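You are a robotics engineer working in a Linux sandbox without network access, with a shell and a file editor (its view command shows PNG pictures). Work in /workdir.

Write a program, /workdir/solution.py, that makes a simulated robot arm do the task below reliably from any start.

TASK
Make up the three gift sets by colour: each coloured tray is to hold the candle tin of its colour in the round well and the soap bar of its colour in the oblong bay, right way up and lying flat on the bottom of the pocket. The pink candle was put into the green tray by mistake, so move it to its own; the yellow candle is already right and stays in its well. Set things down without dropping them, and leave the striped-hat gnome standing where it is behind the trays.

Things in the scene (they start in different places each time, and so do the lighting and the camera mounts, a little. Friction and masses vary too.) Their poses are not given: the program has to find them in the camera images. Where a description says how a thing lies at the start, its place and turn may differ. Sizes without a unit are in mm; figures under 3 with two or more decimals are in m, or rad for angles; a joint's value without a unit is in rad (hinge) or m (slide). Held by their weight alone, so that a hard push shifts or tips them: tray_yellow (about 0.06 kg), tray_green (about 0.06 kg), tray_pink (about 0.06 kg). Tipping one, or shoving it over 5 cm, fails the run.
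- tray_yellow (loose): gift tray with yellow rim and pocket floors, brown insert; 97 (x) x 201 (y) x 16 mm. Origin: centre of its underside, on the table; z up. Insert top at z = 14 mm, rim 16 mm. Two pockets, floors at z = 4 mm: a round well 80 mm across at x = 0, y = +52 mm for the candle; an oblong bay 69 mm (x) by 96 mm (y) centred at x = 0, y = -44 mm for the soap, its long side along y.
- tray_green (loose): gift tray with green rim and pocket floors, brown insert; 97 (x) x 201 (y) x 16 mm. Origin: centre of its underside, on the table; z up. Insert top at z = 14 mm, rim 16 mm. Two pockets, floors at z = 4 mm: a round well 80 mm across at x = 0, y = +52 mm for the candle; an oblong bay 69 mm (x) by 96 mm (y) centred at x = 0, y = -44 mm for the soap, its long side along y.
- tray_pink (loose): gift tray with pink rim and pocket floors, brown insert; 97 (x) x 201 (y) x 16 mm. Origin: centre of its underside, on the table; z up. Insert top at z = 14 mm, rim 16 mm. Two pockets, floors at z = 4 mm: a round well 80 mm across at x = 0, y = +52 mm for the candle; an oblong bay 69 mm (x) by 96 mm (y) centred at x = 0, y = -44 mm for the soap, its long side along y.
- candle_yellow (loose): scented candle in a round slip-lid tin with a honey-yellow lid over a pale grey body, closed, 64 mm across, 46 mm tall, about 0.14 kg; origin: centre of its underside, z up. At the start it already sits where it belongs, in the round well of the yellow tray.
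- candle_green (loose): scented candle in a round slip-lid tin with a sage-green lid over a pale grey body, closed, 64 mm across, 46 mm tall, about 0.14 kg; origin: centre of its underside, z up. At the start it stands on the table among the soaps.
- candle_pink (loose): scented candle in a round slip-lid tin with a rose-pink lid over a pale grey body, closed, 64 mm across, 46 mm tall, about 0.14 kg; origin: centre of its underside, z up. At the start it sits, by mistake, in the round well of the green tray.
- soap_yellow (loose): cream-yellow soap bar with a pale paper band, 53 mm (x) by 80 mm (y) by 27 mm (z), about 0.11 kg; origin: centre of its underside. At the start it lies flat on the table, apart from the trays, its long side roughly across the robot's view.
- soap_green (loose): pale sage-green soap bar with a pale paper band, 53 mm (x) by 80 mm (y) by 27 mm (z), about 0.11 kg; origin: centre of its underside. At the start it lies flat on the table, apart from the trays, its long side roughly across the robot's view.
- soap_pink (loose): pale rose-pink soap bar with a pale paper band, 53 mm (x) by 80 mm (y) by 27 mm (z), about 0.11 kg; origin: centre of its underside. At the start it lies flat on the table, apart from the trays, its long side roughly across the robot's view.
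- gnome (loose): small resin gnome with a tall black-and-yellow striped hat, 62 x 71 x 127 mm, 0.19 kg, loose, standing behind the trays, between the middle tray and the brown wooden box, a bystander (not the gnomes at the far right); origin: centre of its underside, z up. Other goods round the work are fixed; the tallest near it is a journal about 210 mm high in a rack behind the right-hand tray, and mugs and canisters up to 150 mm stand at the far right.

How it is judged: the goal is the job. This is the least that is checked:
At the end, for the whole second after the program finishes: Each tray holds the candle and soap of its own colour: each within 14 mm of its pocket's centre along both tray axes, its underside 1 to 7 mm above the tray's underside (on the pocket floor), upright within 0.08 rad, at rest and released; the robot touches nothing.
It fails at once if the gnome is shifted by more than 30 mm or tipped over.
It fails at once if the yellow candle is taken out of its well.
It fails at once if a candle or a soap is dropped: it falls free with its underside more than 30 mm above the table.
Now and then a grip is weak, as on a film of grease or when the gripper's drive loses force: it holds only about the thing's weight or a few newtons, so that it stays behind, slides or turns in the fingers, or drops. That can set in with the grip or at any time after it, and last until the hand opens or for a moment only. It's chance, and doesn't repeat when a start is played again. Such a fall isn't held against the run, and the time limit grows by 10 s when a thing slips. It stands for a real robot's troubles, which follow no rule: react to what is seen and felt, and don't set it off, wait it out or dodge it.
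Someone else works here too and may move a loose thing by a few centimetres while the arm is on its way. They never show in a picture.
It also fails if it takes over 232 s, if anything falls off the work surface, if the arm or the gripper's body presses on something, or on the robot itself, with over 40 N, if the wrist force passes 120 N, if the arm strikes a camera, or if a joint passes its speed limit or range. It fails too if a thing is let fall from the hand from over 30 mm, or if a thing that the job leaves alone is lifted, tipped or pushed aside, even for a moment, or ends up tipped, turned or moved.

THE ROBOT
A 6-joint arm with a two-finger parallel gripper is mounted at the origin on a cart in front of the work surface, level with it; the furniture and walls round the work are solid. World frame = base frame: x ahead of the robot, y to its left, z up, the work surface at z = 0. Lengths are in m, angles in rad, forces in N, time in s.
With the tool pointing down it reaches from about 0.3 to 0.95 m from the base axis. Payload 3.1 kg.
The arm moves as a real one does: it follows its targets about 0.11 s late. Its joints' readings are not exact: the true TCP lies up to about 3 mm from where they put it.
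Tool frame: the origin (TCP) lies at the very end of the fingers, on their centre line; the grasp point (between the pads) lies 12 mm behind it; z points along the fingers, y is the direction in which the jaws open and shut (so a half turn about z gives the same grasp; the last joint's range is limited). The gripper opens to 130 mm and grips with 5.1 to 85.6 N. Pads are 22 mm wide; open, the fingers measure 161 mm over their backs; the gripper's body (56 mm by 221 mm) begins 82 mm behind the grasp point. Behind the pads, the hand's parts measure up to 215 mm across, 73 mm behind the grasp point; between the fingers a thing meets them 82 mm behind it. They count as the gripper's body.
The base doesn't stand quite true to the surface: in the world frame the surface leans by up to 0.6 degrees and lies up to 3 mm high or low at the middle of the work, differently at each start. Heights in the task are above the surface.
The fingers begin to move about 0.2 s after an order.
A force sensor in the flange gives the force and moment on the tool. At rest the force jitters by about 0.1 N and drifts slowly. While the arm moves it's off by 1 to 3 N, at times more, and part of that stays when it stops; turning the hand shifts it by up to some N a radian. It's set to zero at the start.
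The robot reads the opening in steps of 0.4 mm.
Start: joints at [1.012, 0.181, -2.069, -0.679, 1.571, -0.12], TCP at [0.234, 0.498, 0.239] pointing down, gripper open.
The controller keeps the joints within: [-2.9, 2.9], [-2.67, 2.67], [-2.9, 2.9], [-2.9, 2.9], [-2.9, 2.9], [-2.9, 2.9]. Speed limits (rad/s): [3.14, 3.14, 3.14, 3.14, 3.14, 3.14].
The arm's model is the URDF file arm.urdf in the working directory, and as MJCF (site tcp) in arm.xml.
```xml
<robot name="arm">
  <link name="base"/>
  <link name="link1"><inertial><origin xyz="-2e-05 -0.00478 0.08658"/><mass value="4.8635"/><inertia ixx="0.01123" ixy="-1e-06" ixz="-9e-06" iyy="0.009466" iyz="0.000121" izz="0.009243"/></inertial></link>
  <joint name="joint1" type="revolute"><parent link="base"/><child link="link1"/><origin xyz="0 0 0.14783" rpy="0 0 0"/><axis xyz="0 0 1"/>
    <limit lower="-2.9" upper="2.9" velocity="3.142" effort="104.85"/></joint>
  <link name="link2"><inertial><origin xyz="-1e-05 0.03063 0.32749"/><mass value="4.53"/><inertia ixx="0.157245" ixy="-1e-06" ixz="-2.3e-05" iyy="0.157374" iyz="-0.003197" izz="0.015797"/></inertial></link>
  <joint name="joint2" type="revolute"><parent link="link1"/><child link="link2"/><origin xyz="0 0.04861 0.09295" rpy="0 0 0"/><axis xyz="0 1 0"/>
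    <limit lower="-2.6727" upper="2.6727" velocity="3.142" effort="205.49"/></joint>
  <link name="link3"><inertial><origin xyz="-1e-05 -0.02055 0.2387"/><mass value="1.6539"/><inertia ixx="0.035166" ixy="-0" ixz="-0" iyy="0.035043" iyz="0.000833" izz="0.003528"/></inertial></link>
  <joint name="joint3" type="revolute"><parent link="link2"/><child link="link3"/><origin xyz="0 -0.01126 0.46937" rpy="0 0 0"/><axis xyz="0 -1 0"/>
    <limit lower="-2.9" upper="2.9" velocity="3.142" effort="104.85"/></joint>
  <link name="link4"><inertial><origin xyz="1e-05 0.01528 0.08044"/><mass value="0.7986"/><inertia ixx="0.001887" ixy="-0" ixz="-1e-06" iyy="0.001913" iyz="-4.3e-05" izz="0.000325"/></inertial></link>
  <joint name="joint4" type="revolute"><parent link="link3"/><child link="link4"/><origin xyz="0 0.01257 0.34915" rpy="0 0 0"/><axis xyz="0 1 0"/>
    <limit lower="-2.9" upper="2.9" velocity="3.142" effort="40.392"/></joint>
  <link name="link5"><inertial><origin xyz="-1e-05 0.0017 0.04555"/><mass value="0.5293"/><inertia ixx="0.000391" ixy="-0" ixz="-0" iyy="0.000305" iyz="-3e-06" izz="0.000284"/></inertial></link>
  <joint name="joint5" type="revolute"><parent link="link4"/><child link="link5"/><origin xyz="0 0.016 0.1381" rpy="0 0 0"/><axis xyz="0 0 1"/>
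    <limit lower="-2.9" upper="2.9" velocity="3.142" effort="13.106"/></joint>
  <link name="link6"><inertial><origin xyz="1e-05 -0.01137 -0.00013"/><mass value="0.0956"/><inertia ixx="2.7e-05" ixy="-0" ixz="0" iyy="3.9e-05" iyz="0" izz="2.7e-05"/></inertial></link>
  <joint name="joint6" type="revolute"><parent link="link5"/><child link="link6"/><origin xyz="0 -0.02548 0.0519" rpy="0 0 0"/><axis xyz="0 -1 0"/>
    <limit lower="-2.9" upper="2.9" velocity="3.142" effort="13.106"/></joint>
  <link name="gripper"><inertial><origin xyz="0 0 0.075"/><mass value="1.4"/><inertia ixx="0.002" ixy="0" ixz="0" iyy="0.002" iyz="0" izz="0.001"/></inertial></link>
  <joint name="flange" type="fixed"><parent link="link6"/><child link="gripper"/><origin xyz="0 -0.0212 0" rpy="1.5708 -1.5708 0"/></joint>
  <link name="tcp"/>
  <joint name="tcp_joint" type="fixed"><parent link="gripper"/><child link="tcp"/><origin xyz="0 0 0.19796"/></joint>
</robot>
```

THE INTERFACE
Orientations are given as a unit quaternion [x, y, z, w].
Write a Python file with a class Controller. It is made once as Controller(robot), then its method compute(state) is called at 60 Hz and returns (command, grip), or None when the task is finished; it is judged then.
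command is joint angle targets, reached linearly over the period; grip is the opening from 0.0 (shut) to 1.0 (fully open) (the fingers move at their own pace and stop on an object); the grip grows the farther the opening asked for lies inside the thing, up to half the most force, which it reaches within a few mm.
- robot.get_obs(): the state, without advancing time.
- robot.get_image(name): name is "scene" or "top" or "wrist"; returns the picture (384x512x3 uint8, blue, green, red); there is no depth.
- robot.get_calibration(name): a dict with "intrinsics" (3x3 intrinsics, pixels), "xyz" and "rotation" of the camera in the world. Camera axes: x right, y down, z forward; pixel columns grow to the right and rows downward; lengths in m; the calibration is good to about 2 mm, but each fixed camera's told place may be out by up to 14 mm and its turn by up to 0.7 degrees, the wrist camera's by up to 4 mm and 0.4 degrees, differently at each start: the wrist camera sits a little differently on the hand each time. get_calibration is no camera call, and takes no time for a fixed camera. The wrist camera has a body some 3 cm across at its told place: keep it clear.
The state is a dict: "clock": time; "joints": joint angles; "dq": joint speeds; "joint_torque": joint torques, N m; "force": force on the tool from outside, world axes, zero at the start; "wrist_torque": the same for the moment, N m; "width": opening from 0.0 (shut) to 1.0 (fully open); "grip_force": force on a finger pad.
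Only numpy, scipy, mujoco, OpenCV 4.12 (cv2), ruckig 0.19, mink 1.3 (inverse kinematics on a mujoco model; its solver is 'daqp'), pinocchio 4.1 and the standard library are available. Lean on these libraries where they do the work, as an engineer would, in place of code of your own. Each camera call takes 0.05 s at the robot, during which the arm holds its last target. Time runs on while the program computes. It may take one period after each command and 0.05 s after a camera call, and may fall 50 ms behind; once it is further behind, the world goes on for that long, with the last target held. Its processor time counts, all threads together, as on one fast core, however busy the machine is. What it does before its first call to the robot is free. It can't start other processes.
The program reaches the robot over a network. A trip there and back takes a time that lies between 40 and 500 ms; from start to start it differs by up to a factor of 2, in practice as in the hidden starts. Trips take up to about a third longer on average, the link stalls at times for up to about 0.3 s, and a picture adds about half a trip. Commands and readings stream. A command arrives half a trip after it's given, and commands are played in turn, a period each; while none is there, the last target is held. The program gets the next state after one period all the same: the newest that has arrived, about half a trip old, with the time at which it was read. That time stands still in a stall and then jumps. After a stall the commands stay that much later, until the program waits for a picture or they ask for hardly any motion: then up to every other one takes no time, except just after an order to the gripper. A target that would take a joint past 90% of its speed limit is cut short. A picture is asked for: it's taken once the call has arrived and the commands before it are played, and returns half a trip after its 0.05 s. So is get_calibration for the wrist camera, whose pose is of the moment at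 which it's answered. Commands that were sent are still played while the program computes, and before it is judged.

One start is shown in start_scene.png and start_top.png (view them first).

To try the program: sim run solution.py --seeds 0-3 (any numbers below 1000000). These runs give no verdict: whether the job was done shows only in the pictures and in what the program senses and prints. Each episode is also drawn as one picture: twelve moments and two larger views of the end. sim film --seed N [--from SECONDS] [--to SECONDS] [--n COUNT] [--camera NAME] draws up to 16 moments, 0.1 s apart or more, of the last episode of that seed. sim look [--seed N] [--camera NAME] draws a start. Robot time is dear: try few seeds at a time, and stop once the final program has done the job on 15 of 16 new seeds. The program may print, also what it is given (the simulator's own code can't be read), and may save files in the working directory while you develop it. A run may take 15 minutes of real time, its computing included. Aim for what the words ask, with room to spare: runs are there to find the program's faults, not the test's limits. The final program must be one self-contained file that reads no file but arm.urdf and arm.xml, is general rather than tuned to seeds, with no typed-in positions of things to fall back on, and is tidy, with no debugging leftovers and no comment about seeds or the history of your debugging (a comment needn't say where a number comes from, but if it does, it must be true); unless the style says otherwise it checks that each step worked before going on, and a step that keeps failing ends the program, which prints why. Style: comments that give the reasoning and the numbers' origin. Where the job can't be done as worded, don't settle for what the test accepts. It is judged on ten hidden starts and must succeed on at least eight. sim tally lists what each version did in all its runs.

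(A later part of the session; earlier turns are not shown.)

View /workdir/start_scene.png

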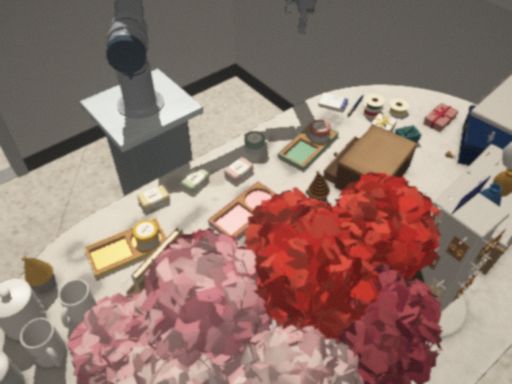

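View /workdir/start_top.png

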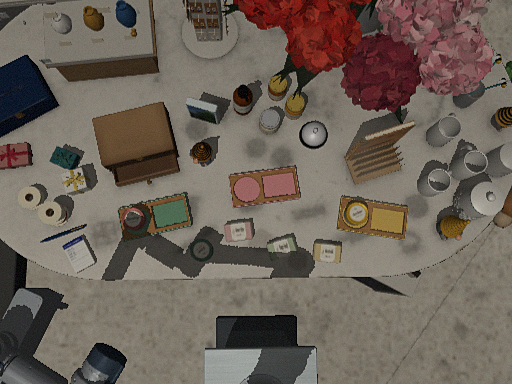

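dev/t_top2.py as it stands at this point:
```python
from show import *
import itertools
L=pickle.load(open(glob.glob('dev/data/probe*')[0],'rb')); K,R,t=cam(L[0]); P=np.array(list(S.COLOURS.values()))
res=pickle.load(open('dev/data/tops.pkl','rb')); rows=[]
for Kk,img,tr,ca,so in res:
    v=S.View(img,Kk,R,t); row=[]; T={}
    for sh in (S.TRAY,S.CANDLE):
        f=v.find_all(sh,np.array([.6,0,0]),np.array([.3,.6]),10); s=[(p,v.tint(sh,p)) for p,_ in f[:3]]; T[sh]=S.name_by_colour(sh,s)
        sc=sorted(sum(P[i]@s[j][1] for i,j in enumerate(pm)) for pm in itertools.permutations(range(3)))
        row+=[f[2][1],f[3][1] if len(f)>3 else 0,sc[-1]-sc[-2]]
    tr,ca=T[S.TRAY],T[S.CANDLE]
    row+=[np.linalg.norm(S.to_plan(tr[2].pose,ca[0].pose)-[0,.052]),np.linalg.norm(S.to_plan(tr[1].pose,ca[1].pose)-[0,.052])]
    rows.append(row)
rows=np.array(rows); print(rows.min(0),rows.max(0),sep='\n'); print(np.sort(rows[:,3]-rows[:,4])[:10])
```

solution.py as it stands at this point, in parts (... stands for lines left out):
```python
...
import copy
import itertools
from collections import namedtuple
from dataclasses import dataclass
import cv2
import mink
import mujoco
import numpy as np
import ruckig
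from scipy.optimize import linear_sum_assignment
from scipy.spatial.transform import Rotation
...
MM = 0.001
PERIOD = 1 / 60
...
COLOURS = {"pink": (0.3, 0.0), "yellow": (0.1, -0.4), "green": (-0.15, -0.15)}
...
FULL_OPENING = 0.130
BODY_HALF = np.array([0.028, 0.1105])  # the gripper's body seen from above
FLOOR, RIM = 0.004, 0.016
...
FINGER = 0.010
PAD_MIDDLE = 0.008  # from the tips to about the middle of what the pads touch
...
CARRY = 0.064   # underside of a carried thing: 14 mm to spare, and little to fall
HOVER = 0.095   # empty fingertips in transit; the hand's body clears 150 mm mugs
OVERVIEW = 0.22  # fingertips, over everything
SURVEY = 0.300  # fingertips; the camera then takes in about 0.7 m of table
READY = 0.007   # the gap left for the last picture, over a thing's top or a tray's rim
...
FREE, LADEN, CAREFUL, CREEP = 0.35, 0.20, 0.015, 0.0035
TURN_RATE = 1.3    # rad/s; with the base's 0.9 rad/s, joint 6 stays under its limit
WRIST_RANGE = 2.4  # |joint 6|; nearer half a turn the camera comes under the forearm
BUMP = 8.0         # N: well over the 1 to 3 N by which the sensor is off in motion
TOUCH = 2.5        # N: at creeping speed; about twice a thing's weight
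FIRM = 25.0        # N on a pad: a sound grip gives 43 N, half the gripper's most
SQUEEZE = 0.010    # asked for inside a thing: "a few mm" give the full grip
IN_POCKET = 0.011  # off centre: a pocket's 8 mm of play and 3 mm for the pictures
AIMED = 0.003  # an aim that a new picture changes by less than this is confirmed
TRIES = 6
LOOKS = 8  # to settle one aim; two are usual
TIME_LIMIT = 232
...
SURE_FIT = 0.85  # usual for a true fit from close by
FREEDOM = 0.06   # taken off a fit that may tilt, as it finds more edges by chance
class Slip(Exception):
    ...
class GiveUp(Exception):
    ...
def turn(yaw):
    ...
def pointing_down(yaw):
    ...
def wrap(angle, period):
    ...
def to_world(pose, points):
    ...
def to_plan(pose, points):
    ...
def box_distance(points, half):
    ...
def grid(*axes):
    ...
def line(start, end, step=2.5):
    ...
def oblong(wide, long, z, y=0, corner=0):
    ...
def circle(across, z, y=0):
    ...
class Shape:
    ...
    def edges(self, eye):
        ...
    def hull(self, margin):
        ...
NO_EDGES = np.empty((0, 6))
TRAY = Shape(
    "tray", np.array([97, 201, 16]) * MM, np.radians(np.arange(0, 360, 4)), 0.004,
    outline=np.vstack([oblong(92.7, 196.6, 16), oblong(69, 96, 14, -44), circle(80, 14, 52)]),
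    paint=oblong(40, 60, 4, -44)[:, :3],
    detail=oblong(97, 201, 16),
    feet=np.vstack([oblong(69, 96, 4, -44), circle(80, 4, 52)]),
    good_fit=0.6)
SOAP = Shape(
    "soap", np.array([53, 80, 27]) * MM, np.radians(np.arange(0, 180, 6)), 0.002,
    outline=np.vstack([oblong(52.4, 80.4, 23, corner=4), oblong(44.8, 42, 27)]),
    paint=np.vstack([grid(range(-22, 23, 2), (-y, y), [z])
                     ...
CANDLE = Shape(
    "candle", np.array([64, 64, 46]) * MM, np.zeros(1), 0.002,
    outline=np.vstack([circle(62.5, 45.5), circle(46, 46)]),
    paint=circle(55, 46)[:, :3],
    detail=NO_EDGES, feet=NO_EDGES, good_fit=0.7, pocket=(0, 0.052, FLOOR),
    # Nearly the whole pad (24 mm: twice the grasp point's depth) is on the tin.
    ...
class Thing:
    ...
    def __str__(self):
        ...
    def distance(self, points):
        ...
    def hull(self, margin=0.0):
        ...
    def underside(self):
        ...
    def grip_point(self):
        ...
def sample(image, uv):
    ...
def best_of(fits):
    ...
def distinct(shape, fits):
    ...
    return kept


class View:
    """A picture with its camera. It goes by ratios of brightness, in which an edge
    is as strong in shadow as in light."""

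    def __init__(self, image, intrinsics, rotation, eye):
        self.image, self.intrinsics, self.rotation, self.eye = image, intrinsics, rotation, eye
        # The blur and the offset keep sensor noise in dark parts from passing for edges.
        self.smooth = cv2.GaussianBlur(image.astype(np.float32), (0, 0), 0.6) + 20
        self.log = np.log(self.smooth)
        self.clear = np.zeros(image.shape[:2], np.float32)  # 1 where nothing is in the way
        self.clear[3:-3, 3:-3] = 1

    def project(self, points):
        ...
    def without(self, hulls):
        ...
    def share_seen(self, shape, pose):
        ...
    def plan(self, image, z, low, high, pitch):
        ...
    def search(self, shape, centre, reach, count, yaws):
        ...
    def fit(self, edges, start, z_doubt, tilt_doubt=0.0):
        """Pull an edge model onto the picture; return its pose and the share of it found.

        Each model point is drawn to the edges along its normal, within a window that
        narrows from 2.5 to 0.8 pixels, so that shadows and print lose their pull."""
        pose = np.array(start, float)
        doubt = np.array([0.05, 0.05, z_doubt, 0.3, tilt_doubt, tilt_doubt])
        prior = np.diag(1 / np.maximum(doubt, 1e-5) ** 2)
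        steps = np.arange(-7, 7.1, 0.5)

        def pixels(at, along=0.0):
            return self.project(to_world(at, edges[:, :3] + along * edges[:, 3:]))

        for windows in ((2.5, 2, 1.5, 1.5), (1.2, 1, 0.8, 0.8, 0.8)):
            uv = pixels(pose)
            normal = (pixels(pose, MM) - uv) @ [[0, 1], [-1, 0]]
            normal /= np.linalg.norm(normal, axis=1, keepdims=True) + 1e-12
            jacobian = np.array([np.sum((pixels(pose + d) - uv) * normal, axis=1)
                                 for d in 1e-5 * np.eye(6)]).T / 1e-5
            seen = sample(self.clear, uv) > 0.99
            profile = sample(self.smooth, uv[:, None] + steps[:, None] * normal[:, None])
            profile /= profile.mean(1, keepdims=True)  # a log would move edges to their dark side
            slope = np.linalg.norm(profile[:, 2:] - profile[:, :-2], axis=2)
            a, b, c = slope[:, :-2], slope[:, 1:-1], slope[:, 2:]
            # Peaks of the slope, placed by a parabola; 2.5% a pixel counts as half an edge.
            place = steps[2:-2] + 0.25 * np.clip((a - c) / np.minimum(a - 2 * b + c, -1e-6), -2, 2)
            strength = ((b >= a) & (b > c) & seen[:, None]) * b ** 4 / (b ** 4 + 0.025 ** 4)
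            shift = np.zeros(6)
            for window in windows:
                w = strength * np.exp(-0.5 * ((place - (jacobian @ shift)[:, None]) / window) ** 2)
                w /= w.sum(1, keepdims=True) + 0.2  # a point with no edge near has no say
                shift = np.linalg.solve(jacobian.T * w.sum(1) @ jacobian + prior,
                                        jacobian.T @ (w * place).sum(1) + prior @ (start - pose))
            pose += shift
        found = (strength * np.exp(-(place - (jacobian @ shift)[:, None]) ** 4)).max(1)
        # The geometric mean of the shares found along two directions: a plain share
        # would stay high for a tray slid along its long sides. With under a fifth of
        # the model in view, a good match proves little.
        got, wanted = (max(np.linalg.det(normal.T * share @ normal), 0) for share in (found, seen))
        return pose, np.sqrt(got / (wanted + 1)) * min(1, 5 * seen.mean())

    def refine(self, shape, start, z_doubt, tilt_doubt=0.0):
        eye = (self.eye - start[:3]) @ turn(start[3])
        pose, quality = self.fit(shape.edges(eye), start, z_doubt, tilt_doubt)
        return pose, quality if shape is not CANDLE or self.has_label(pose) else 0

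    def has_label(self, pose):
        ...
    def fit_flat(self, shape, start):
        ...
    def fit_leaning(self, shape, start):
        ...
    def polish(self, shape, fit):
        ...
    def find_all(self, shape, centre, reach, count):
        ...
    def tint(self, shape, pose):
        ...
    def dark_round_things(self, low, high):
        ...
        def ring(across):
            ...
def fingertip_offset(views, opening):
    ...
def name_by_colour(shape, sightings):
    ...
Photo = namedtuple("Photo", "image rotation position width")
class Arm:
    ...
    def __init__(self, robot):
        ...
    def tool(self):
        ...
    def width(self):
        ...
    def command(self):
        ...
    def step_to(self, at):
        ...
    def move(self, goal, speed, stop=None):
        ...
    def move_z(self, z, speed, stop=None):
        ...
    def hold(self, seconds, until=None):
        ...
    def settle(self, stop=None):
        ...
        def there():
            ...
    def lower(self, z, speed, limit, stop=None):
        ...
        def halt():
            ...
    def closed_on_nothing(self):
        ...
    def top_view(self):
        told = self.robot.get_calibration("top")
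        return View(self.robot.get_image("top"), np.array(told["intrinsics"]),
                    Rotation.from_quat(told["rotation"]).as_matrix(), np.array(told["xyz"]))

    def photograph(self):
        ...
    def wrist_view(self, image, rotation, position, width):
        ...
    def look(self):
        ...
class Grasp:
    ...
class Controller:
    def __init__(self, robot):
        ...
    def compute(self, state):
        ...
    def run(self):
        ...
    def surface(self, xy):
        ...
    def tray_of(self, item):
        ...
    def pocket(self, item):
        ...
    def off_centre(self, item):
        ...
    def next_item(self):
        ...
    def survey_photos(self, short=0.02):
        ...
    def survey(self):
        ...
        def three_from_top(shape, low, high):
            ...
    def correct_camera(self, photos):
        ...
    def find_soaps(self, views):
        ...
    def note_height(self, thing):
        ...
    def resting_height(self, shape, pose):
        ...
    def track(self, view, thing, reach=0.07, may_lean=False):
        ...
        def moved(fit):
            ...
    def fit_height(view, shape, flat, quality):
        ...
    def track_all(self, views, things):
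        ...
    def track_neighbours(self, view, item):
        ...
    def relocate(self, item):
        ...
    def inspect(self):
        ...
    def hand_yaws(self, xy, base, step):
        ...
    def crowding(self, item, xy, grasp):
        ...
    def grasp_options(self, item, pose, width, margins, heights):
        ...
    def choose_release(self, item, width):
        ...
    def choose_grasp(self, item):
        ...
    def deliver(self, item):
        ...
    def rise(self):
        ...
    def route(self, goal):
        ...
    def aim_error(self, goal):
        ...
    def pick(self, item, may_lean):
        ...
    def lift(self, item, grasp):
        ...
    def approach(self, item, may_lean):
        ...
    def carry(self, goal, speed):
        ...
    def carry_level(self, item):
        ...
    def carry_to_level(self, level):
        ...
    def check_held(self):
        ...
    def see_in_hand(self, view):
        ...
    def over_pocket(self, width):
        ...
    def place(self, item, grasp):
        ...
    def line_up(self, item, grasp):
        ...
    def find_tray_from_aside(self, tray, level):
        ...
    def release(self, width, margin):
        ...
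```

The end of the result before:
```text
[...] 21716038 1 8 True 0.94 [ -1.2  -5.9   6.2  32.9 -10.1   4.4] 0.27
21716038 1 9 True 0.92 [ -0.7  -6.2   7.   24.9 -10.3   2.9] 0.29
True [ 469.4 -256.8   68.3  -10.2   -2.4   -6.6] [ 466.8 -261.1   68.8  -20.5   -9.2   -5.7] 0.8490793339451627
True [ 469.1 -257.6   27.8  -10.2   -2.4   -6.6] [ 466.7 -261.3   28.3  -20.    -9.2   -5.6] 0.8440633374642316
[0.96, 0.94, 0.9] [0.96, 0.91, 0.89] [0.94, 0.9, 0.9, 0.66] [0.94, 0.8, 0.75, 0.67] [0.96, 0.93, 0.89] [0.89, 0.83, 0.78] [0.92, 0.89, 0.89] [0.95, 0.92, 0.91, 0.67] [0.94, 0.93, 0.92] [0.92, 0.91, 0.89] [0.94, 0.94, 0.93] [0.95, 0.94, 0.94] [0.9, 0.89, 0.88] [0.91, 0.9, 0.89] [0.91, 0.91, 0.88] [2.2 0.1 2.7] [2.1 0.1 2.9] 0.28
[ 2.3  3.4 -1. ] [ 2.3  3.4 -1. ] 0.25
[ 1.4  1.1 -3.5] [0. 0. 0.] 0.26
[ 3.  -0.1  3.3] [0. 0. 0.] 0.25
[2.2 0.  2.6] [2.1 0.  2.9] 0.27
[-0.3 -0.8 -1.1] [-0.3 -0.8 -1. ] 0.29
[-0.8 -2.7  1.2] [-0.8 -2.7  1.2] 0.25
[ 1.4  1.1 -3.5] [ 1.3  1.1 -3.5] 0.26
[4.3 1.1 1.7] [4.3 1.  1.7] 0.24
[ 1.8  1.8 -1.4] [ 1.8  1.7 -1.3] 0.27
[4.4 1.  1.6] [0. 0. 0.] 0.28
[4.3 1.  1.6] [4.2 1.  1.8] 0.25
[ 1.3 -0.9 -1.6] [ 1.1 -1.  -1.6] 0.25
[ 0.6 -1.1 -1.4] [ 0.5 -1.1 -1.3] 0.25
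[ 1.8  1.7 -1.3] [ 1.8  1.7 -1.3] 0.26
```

```bash
cd /workdir; python - <<'E'
s=open('solution.py').read()
i=s.index("        # The geometric mean of the shares"); j=s.index("    def refine(")
s=s[:i]+'''        # The geometric mean of the shares found along two directions: a plain share
        # would stay high for a tray slid along its long sides. A direction with under
        # 8% of the model in view proves little, so that much is always asked for.
        got, wanted = (np.linalg.eigvalsh(normal.T * share @ normal) for share in (found, seen))
        return pose, np.sqrt(abs(np.prod(got / np.maximum(wanted, 0.08 * len(seen)))))

'''+s[j:]
open('solution.py','w').write(s)
E
sed -i 's/print(np.sort(rows\[:,3\]-rows\[:,4\])\[:10\])/print(np.sort(rows[:,3]-rows[:,4])[:5],np.sort(rows[:,0]-rows[:,1])[:5])/' dev/t_top2.py
rm dev/v_*; python -W ignore dev/t_e.py 0.025 0 & python dev/t_top2.py > dev/o1 & python dev/t_c.py | tail -1 >dev/o2; wait; cat dev/o1 dev/o2
```

```text
== 0.025 0
('candle', 'hand') 24 true [0.85 0.85 0.85 0.85] 0.88 false [0.43 0.45 0.45 0.48] gap [0.42 0.43 0.44]
('candle', 'near') 61 true [0.77 0.81 0.81 0.82] 0.9 false [0.37 0.38 0.38 0.39] gap [0.47 0.52 0.52]
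('soap', 'hand') 36 true [0.67 0.68 0.78 0.78] 0.9 false [0.62 0.63 0.63 0.64] gap [0.14 0.19 0.19]
('soap', 'near') 76 true [0.75 0.76 0.77 0.8 ] 0.88 false [0.64 0.69 0.73 0.74] gap [0.16 0.18 0.2 ]
('tray', 'near') 105 true [0.57 0.6  0.61 0.62] 0.86 false [0.41 0.42 0.44 0.5 ] gap [0.27 0.28 0.3 ]
[ 3.2 -0.1  3.1] 0.95/0.87 | [ 3.  -0.1  3.7] 0.95/0.91 | [ 2.9 -0.2  3.4] 0.98/0.91
[-0.2 -0.7 -1.2] 1.00/0.93 | [-0.3 -0.8 -1. ] 1.00/0.93 | [-0.3 -0.7 -1. ] 1.00/0.91
[ 2.3  3.4 -1.1] 1.00/0.93 | [ 2.3  3.4 -0.9] 0.99/0.87 | [ 2.3  3.4 -1.1] 1.00/0.93
[ 1.4  1.1 -3.6] 1.00/0.96 | [ 1.4  1.1 -3.5] 1.00/0.98 | [ 1.4  1.2 -3.5] 1.00/0.98
[2.2 0.1 2.6] 1.00/0.88 | [-1.7  2.7  9.5] 0.98/0.97 | [2.2 0.  2.6] 1.00/0.94
[-0.8 -2.7  1.2] 1.00/0.93 | [-0.7 -2.7  1.2] 1.00/0.92 | [-0.7 -2.7  1.2] 1.00/0.92
[0.6851 0.     0.0478 0.8312 0.     0.2734 0.0005 0.0003]
[0.8427 0.6839 0.2553 0.9635 0.8304 0.4587 0.0086 0.0081]
[0.0641 0.0903 0.0928 0.1176 0.1184] [0.0614 0.0639 0.0726 0.0819 0.0881]
[0.96, 0.94, 0.9] [0.96, 0.91, 0.89] [0.94, 0.9, 0.9, 0.66] [0.94, 0.8, 0.75, 0.67] [0.96, 0.93, 0.89] [0.89, 0.83, 0.78] [0.92, 0.89, 0.89] [0.95, 0.92, 0.91, 0.67] [0.94, 0.93, 0.92] [0.92, 0.91, 0.89] [0.94, 0.94, 0.93] [0.95, 0.94, 0.94] [0.9, 0.89, 0.88] [0.91, 0.9, 0.89] [0.91, 0.91, 0.88]
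```

```bash
cd /workdir; python - <<'E'
s=open('solution.py').read()
def rep(a,b):
    global s
    assert s.count(a)==1,a
    s=s.replace(a,b)
rep("# 8% of the model","# 5% of the model"); rep("0.08 * len(seen)","0.05 * len(seen)")
rep('''    def __init__(self, image, intrinsics, rotation, eye):
        self.image, self.intrinsics, self.rotation, self.eye = image, intrinsics, rotation, eye
''','''    def __init__(self, image, intrinsics, rotation, eye, faint=0.025):
        self.image, self.intrinsics, self.rotation, self.eye = image, intrinsics, rotation, eye
        self.faint = faint  # a step of this share a pixel counts as half an edge
''')
rep("placed by a parabola; 2.5% a pixel counts as half an edge.","placed by a parabola.")
rep("0.025 ** 4","self.faint ** 4")
open('solution.py','w').write(s)
E
sed -i 's/v=S.View(img,Kk,R,t); row/v=S.View(img,Kk,R,t,float(sys.argv[1])); row/; s/f=v.find_all(sh,np.array(\[.6,0,0\]),np.array(\[.3,.6\]),10)/sh.good_fit=.3; f=v.find_all(sh,np.array([.6,0,0]),np.array([.3,.6]),10)/' dev/t_top2.py
rm dev/v_*; python -W ignore dev/t_e.py 0.025 0 | head -6 & for f in 0.05 0.08 0.12; do python dev/t_top2.py $f > dev/o$f & done; wait; cat dev/o0.*
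```

```text
== 0.025 0
('candle', 'hand') 24 true [0.85 0.85 0.85 0.85] 0.88 false [0.43 0.45 0.45 0.48] gap [0.42 0.43 0.44]
('candle', 'near') 61 true [0.77 0.81 0.81 0.82] 0.9 false [0.37 0.38 0.38 0.39] gap [0.47 0.52 0.52]
('soap', 'hand') 36 true [0.67 0.68 0.78 0.78] 0.9 false [0.62 0.63 0.63 0.64] gap [0.14 0.19 0.19]
('soap', 'near') 76 true [0.75 0.76 0.77 0.8 ] 0.88 false [0.64 0.69 0.73 0.74] gap [0.16 0.18 0.2 ]
('tray', 'near') 105 true [0.72 0.76 0.78 0.78] 0.89 false [0.5  0.5  0.51 0.53] gap [0.28 0.31 0.34]
[0.6767 0.4776 0.0475 0.8124 0.     0.2737 0.0003 0.0005]
[0.8382 0.634  0.2576 0.9642 0.8135 0.4589 0.0087 0.0081]
[0.0752 0.0989 0.1075 0.1218 0.1242] [0.1071 0.1141 0.126  0.1293 0.1544]
[0.6592 0.4371 0.0467 0.8089 0.     0.2742 0.0004 0.0004]
[0.833  0.5925 0.2582 0.9561 0.805  0.4594 0.0085 0.008 ]
[0.0638 0.1119 0.1198 0.1265 0.1275] [0.1185 0.1406 0.1532 0.1907 0.1914]
[0.6285 0.4012 0.0475 0.7658 0.     0.2749 0.0007 0.0004]
[0.813  0.5567 0.2577 0.9366 0.7683 0.4597 0.0086 0.0079]
[0.0754 0.0923 0.1159 0.1164 0.1172] [0.1104 0.1528 0.1681 0.1813 0.1883]
```

```bash
cd /workdir; python - <<'E'
s=open('solution.py').read()
a='''        return View(self.robot.get_image("top"), np.array(told["intrinsics"]),
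                    Rotation.from_quat(told["rotation"]).as_matrix(), np.array(told["xyz"]))
'''
b='''        # At its scale faint edges lie everywhere, and would make clutter look like a match.
        return View(self.robot.get_image("top"), np.array(told["intrinsics"]),
                    Rotation.from_quat(told["rotation"]).as_matrix(), np.array(told["xyz"]), faint=0.06)
'''
assert a in s; s=s.replace(a,b); open('solution.py','w').write(s)
E
python -m pyflakes solution.py 2>/dev/null; awk 'length>115' solution.py; sim run solution.py --seeds 200-207
```

```text
seed 200: ran (147.01 s, 9.29 s of it while the program computed)
  peaks (forces smoothed over 0.04 s; joint_speed as a share of its limit): {'wrist_N': 24.2, 'joint_speed': 0.6}
  printed:
    All three gift sets are made up.
seed 201: ran (122.6 s, 8.5 s of it while the program computed)
  peaks (forces smoothed over 0.04 s; joint_speed as a share of its limit): {'wrist_N': 18.8, 'joint_speed': 0.46}
  printed:
    All three gift sets are made up.
seed 202: ran (130.42 s, 7.92 s of it while the program computed)
  peaks (forces smoothed over 0.04 s; joint_speed as a share of its limit): {'wrist_N': 20.15, 'joint_speed': 0.57}
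  printed:
    All three gift sets are made up.
seed 203: ran (156.54 s, 9.69 s of it while the program computed)
  peaks (forces smoothed over 0.04 s; joint_speed as a share of its limit): {'wrist_N': 21.79, 'joint_speed': 0.49}; upsets: ['soap_yellow was moved 23 mm at 35.1 s']
  printed:
    119 s, green soap: the grip went weak, 24 N.
    All three gift sets are made up.
seed 204: ran (145.87 s, 10.34 s of it while the program computed)
  peaks (forces smoothed over 0.04 s; joint_speed as a share of its limit): {'wrist_N': 26.9, 'joint_speed': 0.55}
  printed:
    41 s, green candle: it slipped out of the fingers.
    All three gift sets are made up.
seed 205: ran (125.96 s, 9.99 s of it while the program computed)
  peaks (forces smoothed over 0.04 s; joint_speed as a share of its limit): {'wrist_N': 22.32, 'joint_speed': 0.38}; upsets: ['soap_yellow was moved 21 mm at 54.1 s']
  printed:
    All three gift sets are made up.
seed 206: ran (134.54 s, 8.8 s of it while the program computed)
  peaks (forces smoothed over 0.04 s; joint_speed as a share of its limit): {'wrist_N': 23.57, 'joint_speed': 0.34}; upsets: ['soap_yellow was moved 22 mm at 15.6 s']
  printed:
    All three gift sets are made up.
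seed 207: ran (133.19 s, 9.76 s of it while the program computed)
  peaks (forces smoothed over 0.04 s; joint_speed as a share of its limit): {'wrist_N': 22.4, 'joint_speed': 0.46}; upsets: ['soap_yellow was moved 16 mm at 11.0 s']
  printed:
    All three gift sets are made up.
seed 200 drawn, picture: /workdir/pics/film_32_200.png
seed 201 drawn, picture: /workdir/pics/film_32_201.png
seed 202 drawn, picture: /workdir/pics/film_32_202.png
seed 203 drawn, picture: /workdir/pics/film_32_203.png
seed 204 drawn, picture: /workdir/pics/film_32_204.png
seed 205 drawn, picture: /workdir/pics/film_32_205.png
seed 206 drawn, picture: /workdir/pics/film_32_206.png
seed 207 drawn, picture: /workdir/pics/film_32_207.png
8 run
```

```bash
cd /workdir; sim run solution.py --seeds 208-215
```

```text
seed 208: ran (137.51 s, 8.61 s of it while the program computed)
  peaks (forces smoothed over 0.04 s; joint_speed as a share of its limit): {'wrist_N': 18.36, 'joint_speed': 0.56}
  printed:
    All three gift sets are made up.
seed 209: ran (138.81 s, 8.35 s of it while the program computed)
  peaks (forces smoothed over 0.04 s; joint_speed as a share of its limit): {'wrist_N': 25.52, 'joint_speed': 0.59}
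  printed:
    All three gift sets are made up.
seed 210: ran (141.42 s, 9.44 s of it while the program computed)
  peaks (forces smoothed over 0.04 s; joint_speed as a share of its limit): {'wrist_N': 25.69, 'joint_speed': 0.41}; upsets: ['soap_yellow was moved 23 mm at 11.8 s']
  printed:
    All three gift sets are made up.
seed 211: ran (137.92 s, 9.47 s of it while the program computed)
  peaks (forces smoothed over 0.04 s; joint_speed as a share of its limit): {'wrist_N': 21.0, 'joint_speed': 0.46}; upsets: ['soap_yellow was moved 22 mm at 20.5 s']
  printed:
    All three gift sets are made up.
seed 212: ran (129.22 s, 8.05 s of it while the program computed)
  peaks (forces smoothed over 0.04 s; joint_speed as a share of its limit): {'wrist_N': 17.08, 'joint_speed': 0.37}
  printed:
    All three gift sets are made up.
seed 213: ran (128.57 s, 9.43 s of it while the program computed)
  peaks (forces smoothed over 0.04 s; joint_speed as a share of its limit): {'wrist_N': 21.68, 'joint_speed': 0.46}
  printed:
    All three gift sets are made up.
seed 214: ran (151.67 s, 9.48 s of it while the program computed)
  peaks (forces smoothed over 0.04 s; joint_speed as a share of its limit): {'wrist_N': 22.11, 'joint_speed': 0.47}; upsets: ['soap_yellow was moved 24 mm at 11.1 s']
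  printed:
    66 s, pink soap: it slipped out of the fingers.
    All three gift sets are made up.
seed 215: ran (145.72 s, 9.65 s of it while the program computed)
  peaks (forces smoothed over 0.04 s; joint_speed as a share of its limit): {'wrist_N': 20.17, 'joint_speed': 0.42}; upsets: ['soap_yellow was moved 25 mm at 22.2 s']
  printed:
    All three gift sets are made up.
seed 208 drawn, picture: /workdir/pics/film_40_208.png
seed 209 drawn, picture: /workdir/pics/film_40_209.png
seed 210 drawn, picture: /workdir/pics/film_40_210.png
seed 211 drawn, picture: /workdir/pics/film_40_211.png
seed 212 drawn, picture: /workdir/pics/film_40_212.png
seed 213 drawn, picture: /workdir/pics/film_40_213.png
seed 214 drawn, picture: /workdir/pics/film_40_214.png
seed 215 drawn, picture: /workdir/pics/film_40_215.png
8 run
```

```bash
cd /workdir; python - <<'E'
import cv2,glob,numpy as np
out=[]
for s in range(200,216):
    im=cv2.imread(glob.glob(f'pics/film_*_{s}.png')[0])
    top=im[675+140:675+320,600+70:600+530]; w=cv2.resize(im[675:675+330,0:600],(327,180),interpolation=cv2.INTER_AREA)
    o=cv2.resize(np.hstack([top,w]),None,fx=1.3,fy=1.3,interpolation=cv2.INTER_CUBIC); cv2.putText(o,str(s),(5,22),0,.8,(255,0,0),2); out.append(o)
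cv2.imwrite('m.png',np.vstack([np.hstack(out[i:i+2]) for i in range(0,8,2)])); cv2.imwrite('m2.png',np.vstack([np.hstack(out[i:i+2]) for i in range(8,16,2)]))
E
sim tally; grep -n -i "seed\|debug\|pickle" solution.py
```

View /workdir/m.png

View /workdir/m2.png

```text
version 1, dev/probe.py: 1 runs, on seeds 4; peak wrist force 2 N, highest fall 0 mm, largest shift of a thing to be left alone 0 mm
version 2, dev/rec.py: 1 runs, on seeds 4; peak wrist force 19 N, highest fall 0 mm, largest shift of a thing to be left alone 0 mm
version 3, dev/rec.py: 3 runs, on seeds 4-6; peak wrist force 19 N, highest fall 0 mm, largest shift of a thing to be left alone 0 mm
version 4, dev/rec.py: 4 runs, on seeds 5-8; peak wrist force 20 N, highest fall 0 mm, largest shift of a thing to be left alone 0 mm
version 5, dev/rec.py: 2 runs, on seeds 5,9; peak wrist force 18 N, highest fall 6 mm, largest shift of a thing to be left alone 0 mm
version 6, dev/rec.py: 1 runs, on seeds 9; peak wrist force 19 N, highest fall 5 mm, largest shift of a thing to be left alone 0 mm
version 7, dev/rec2.py: 1 runs, on seeds 10; peak wrist force 20 N, highest fall 0 mm, largest shift of a thing to be left alone 0 mm
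version 8, solution.py: 8 runs, on seeds 100-107; peak wrist force 26 N, highest fall 0 mm, largest shift of a thing to be left alone 0 mm
version 9, dev/rec.py: 3 runs, on seeds 102,104-105; peak wrist force 26 N, highest fall 0 mm, largest shift of a thing to be left alone 0 mm
version 10, solution.py as it stands: 16 runs, on seeds 200-215; peak wrist force 27 N, highest fall 0 mm, largest shift of a thing to be left alone 0 mm
```

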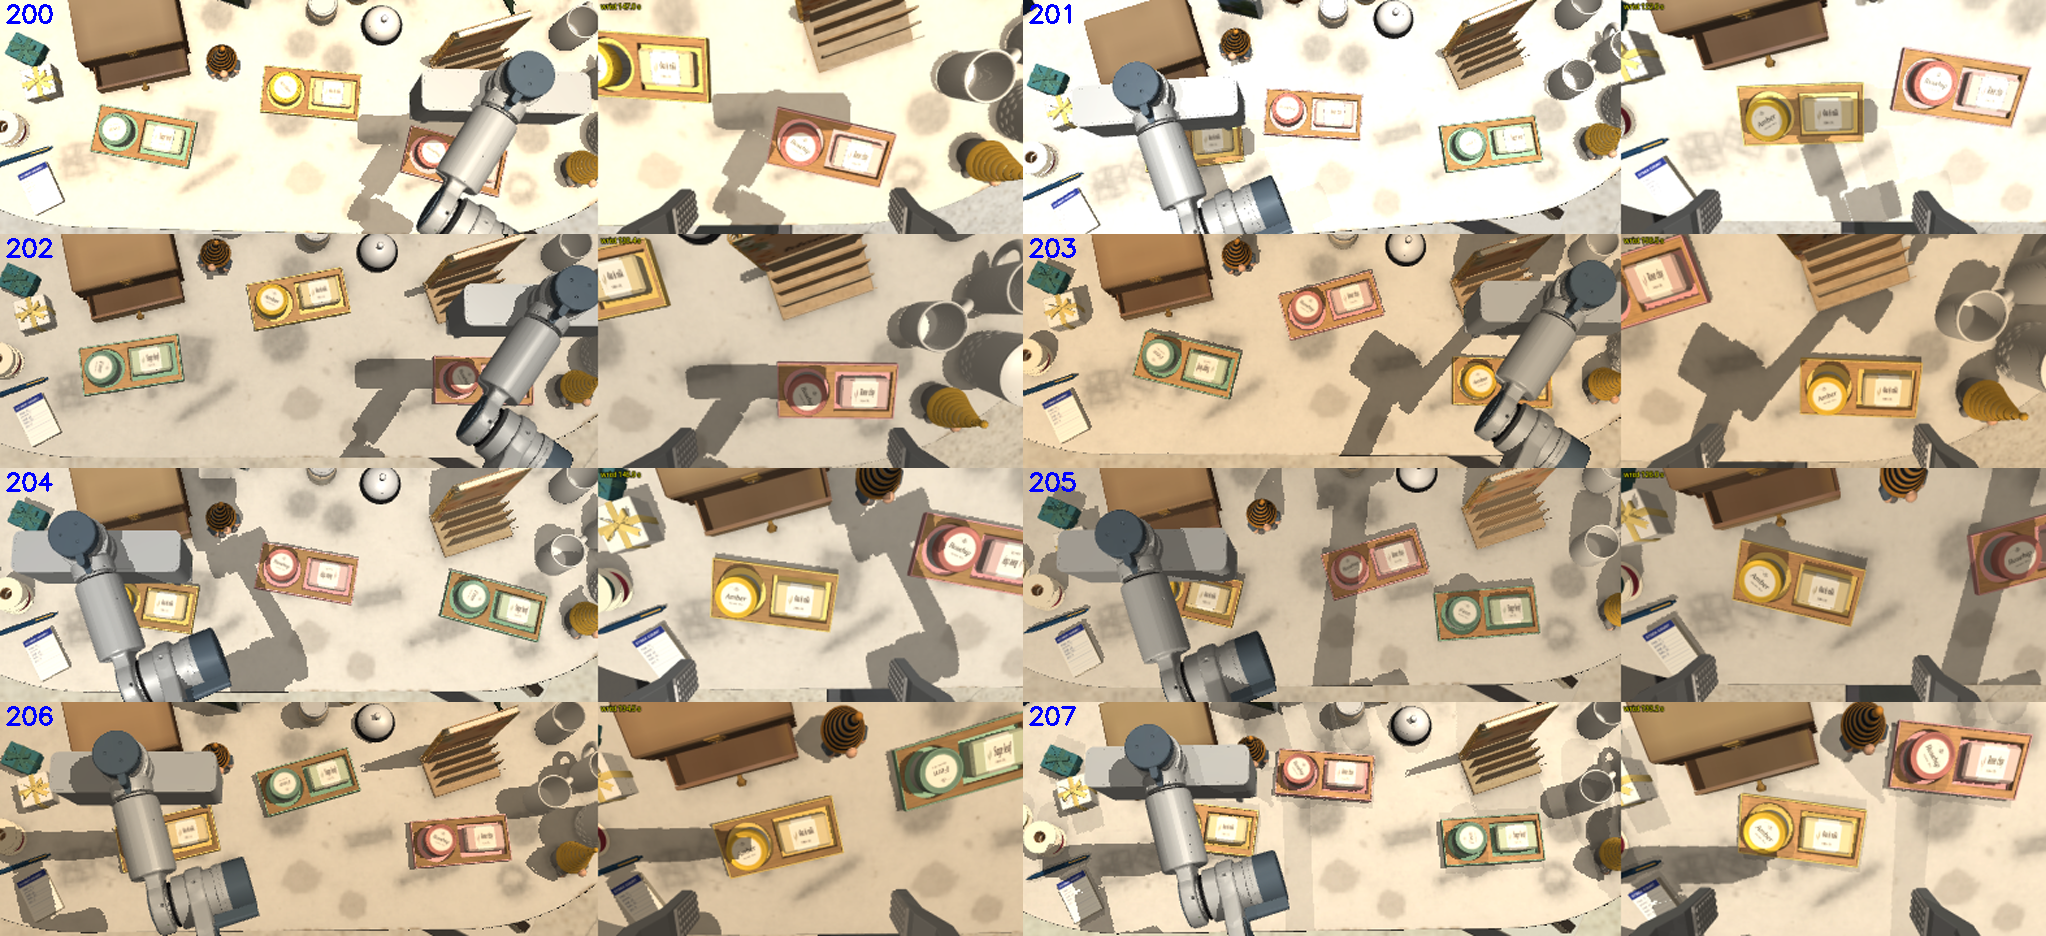

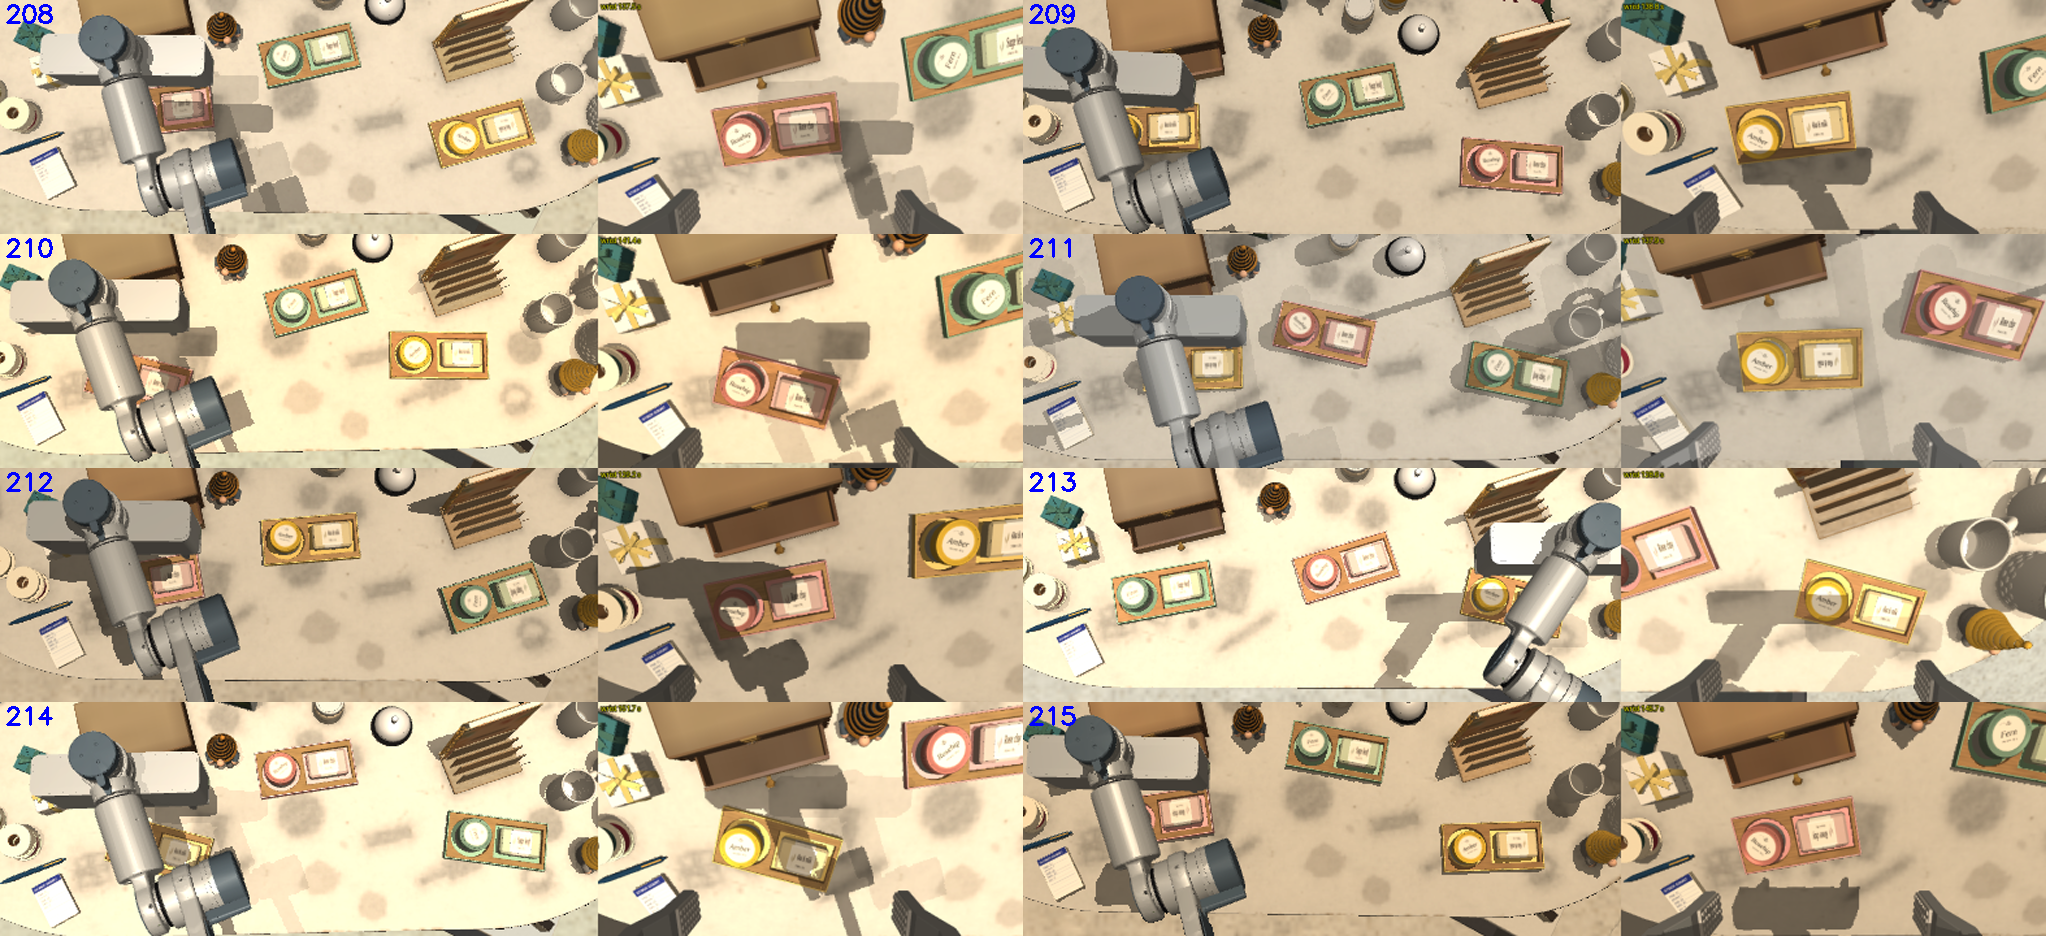

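```bash
cd /workdir; rm -rf m.png m2.png m3.png __pycache__ dev/__pycache__; ls; wc -l solution.py
```

```text
arm.urdf
arm.xml
dev
pics
solution.py
start_scene.png
start_top.png
1127 solution.py
```

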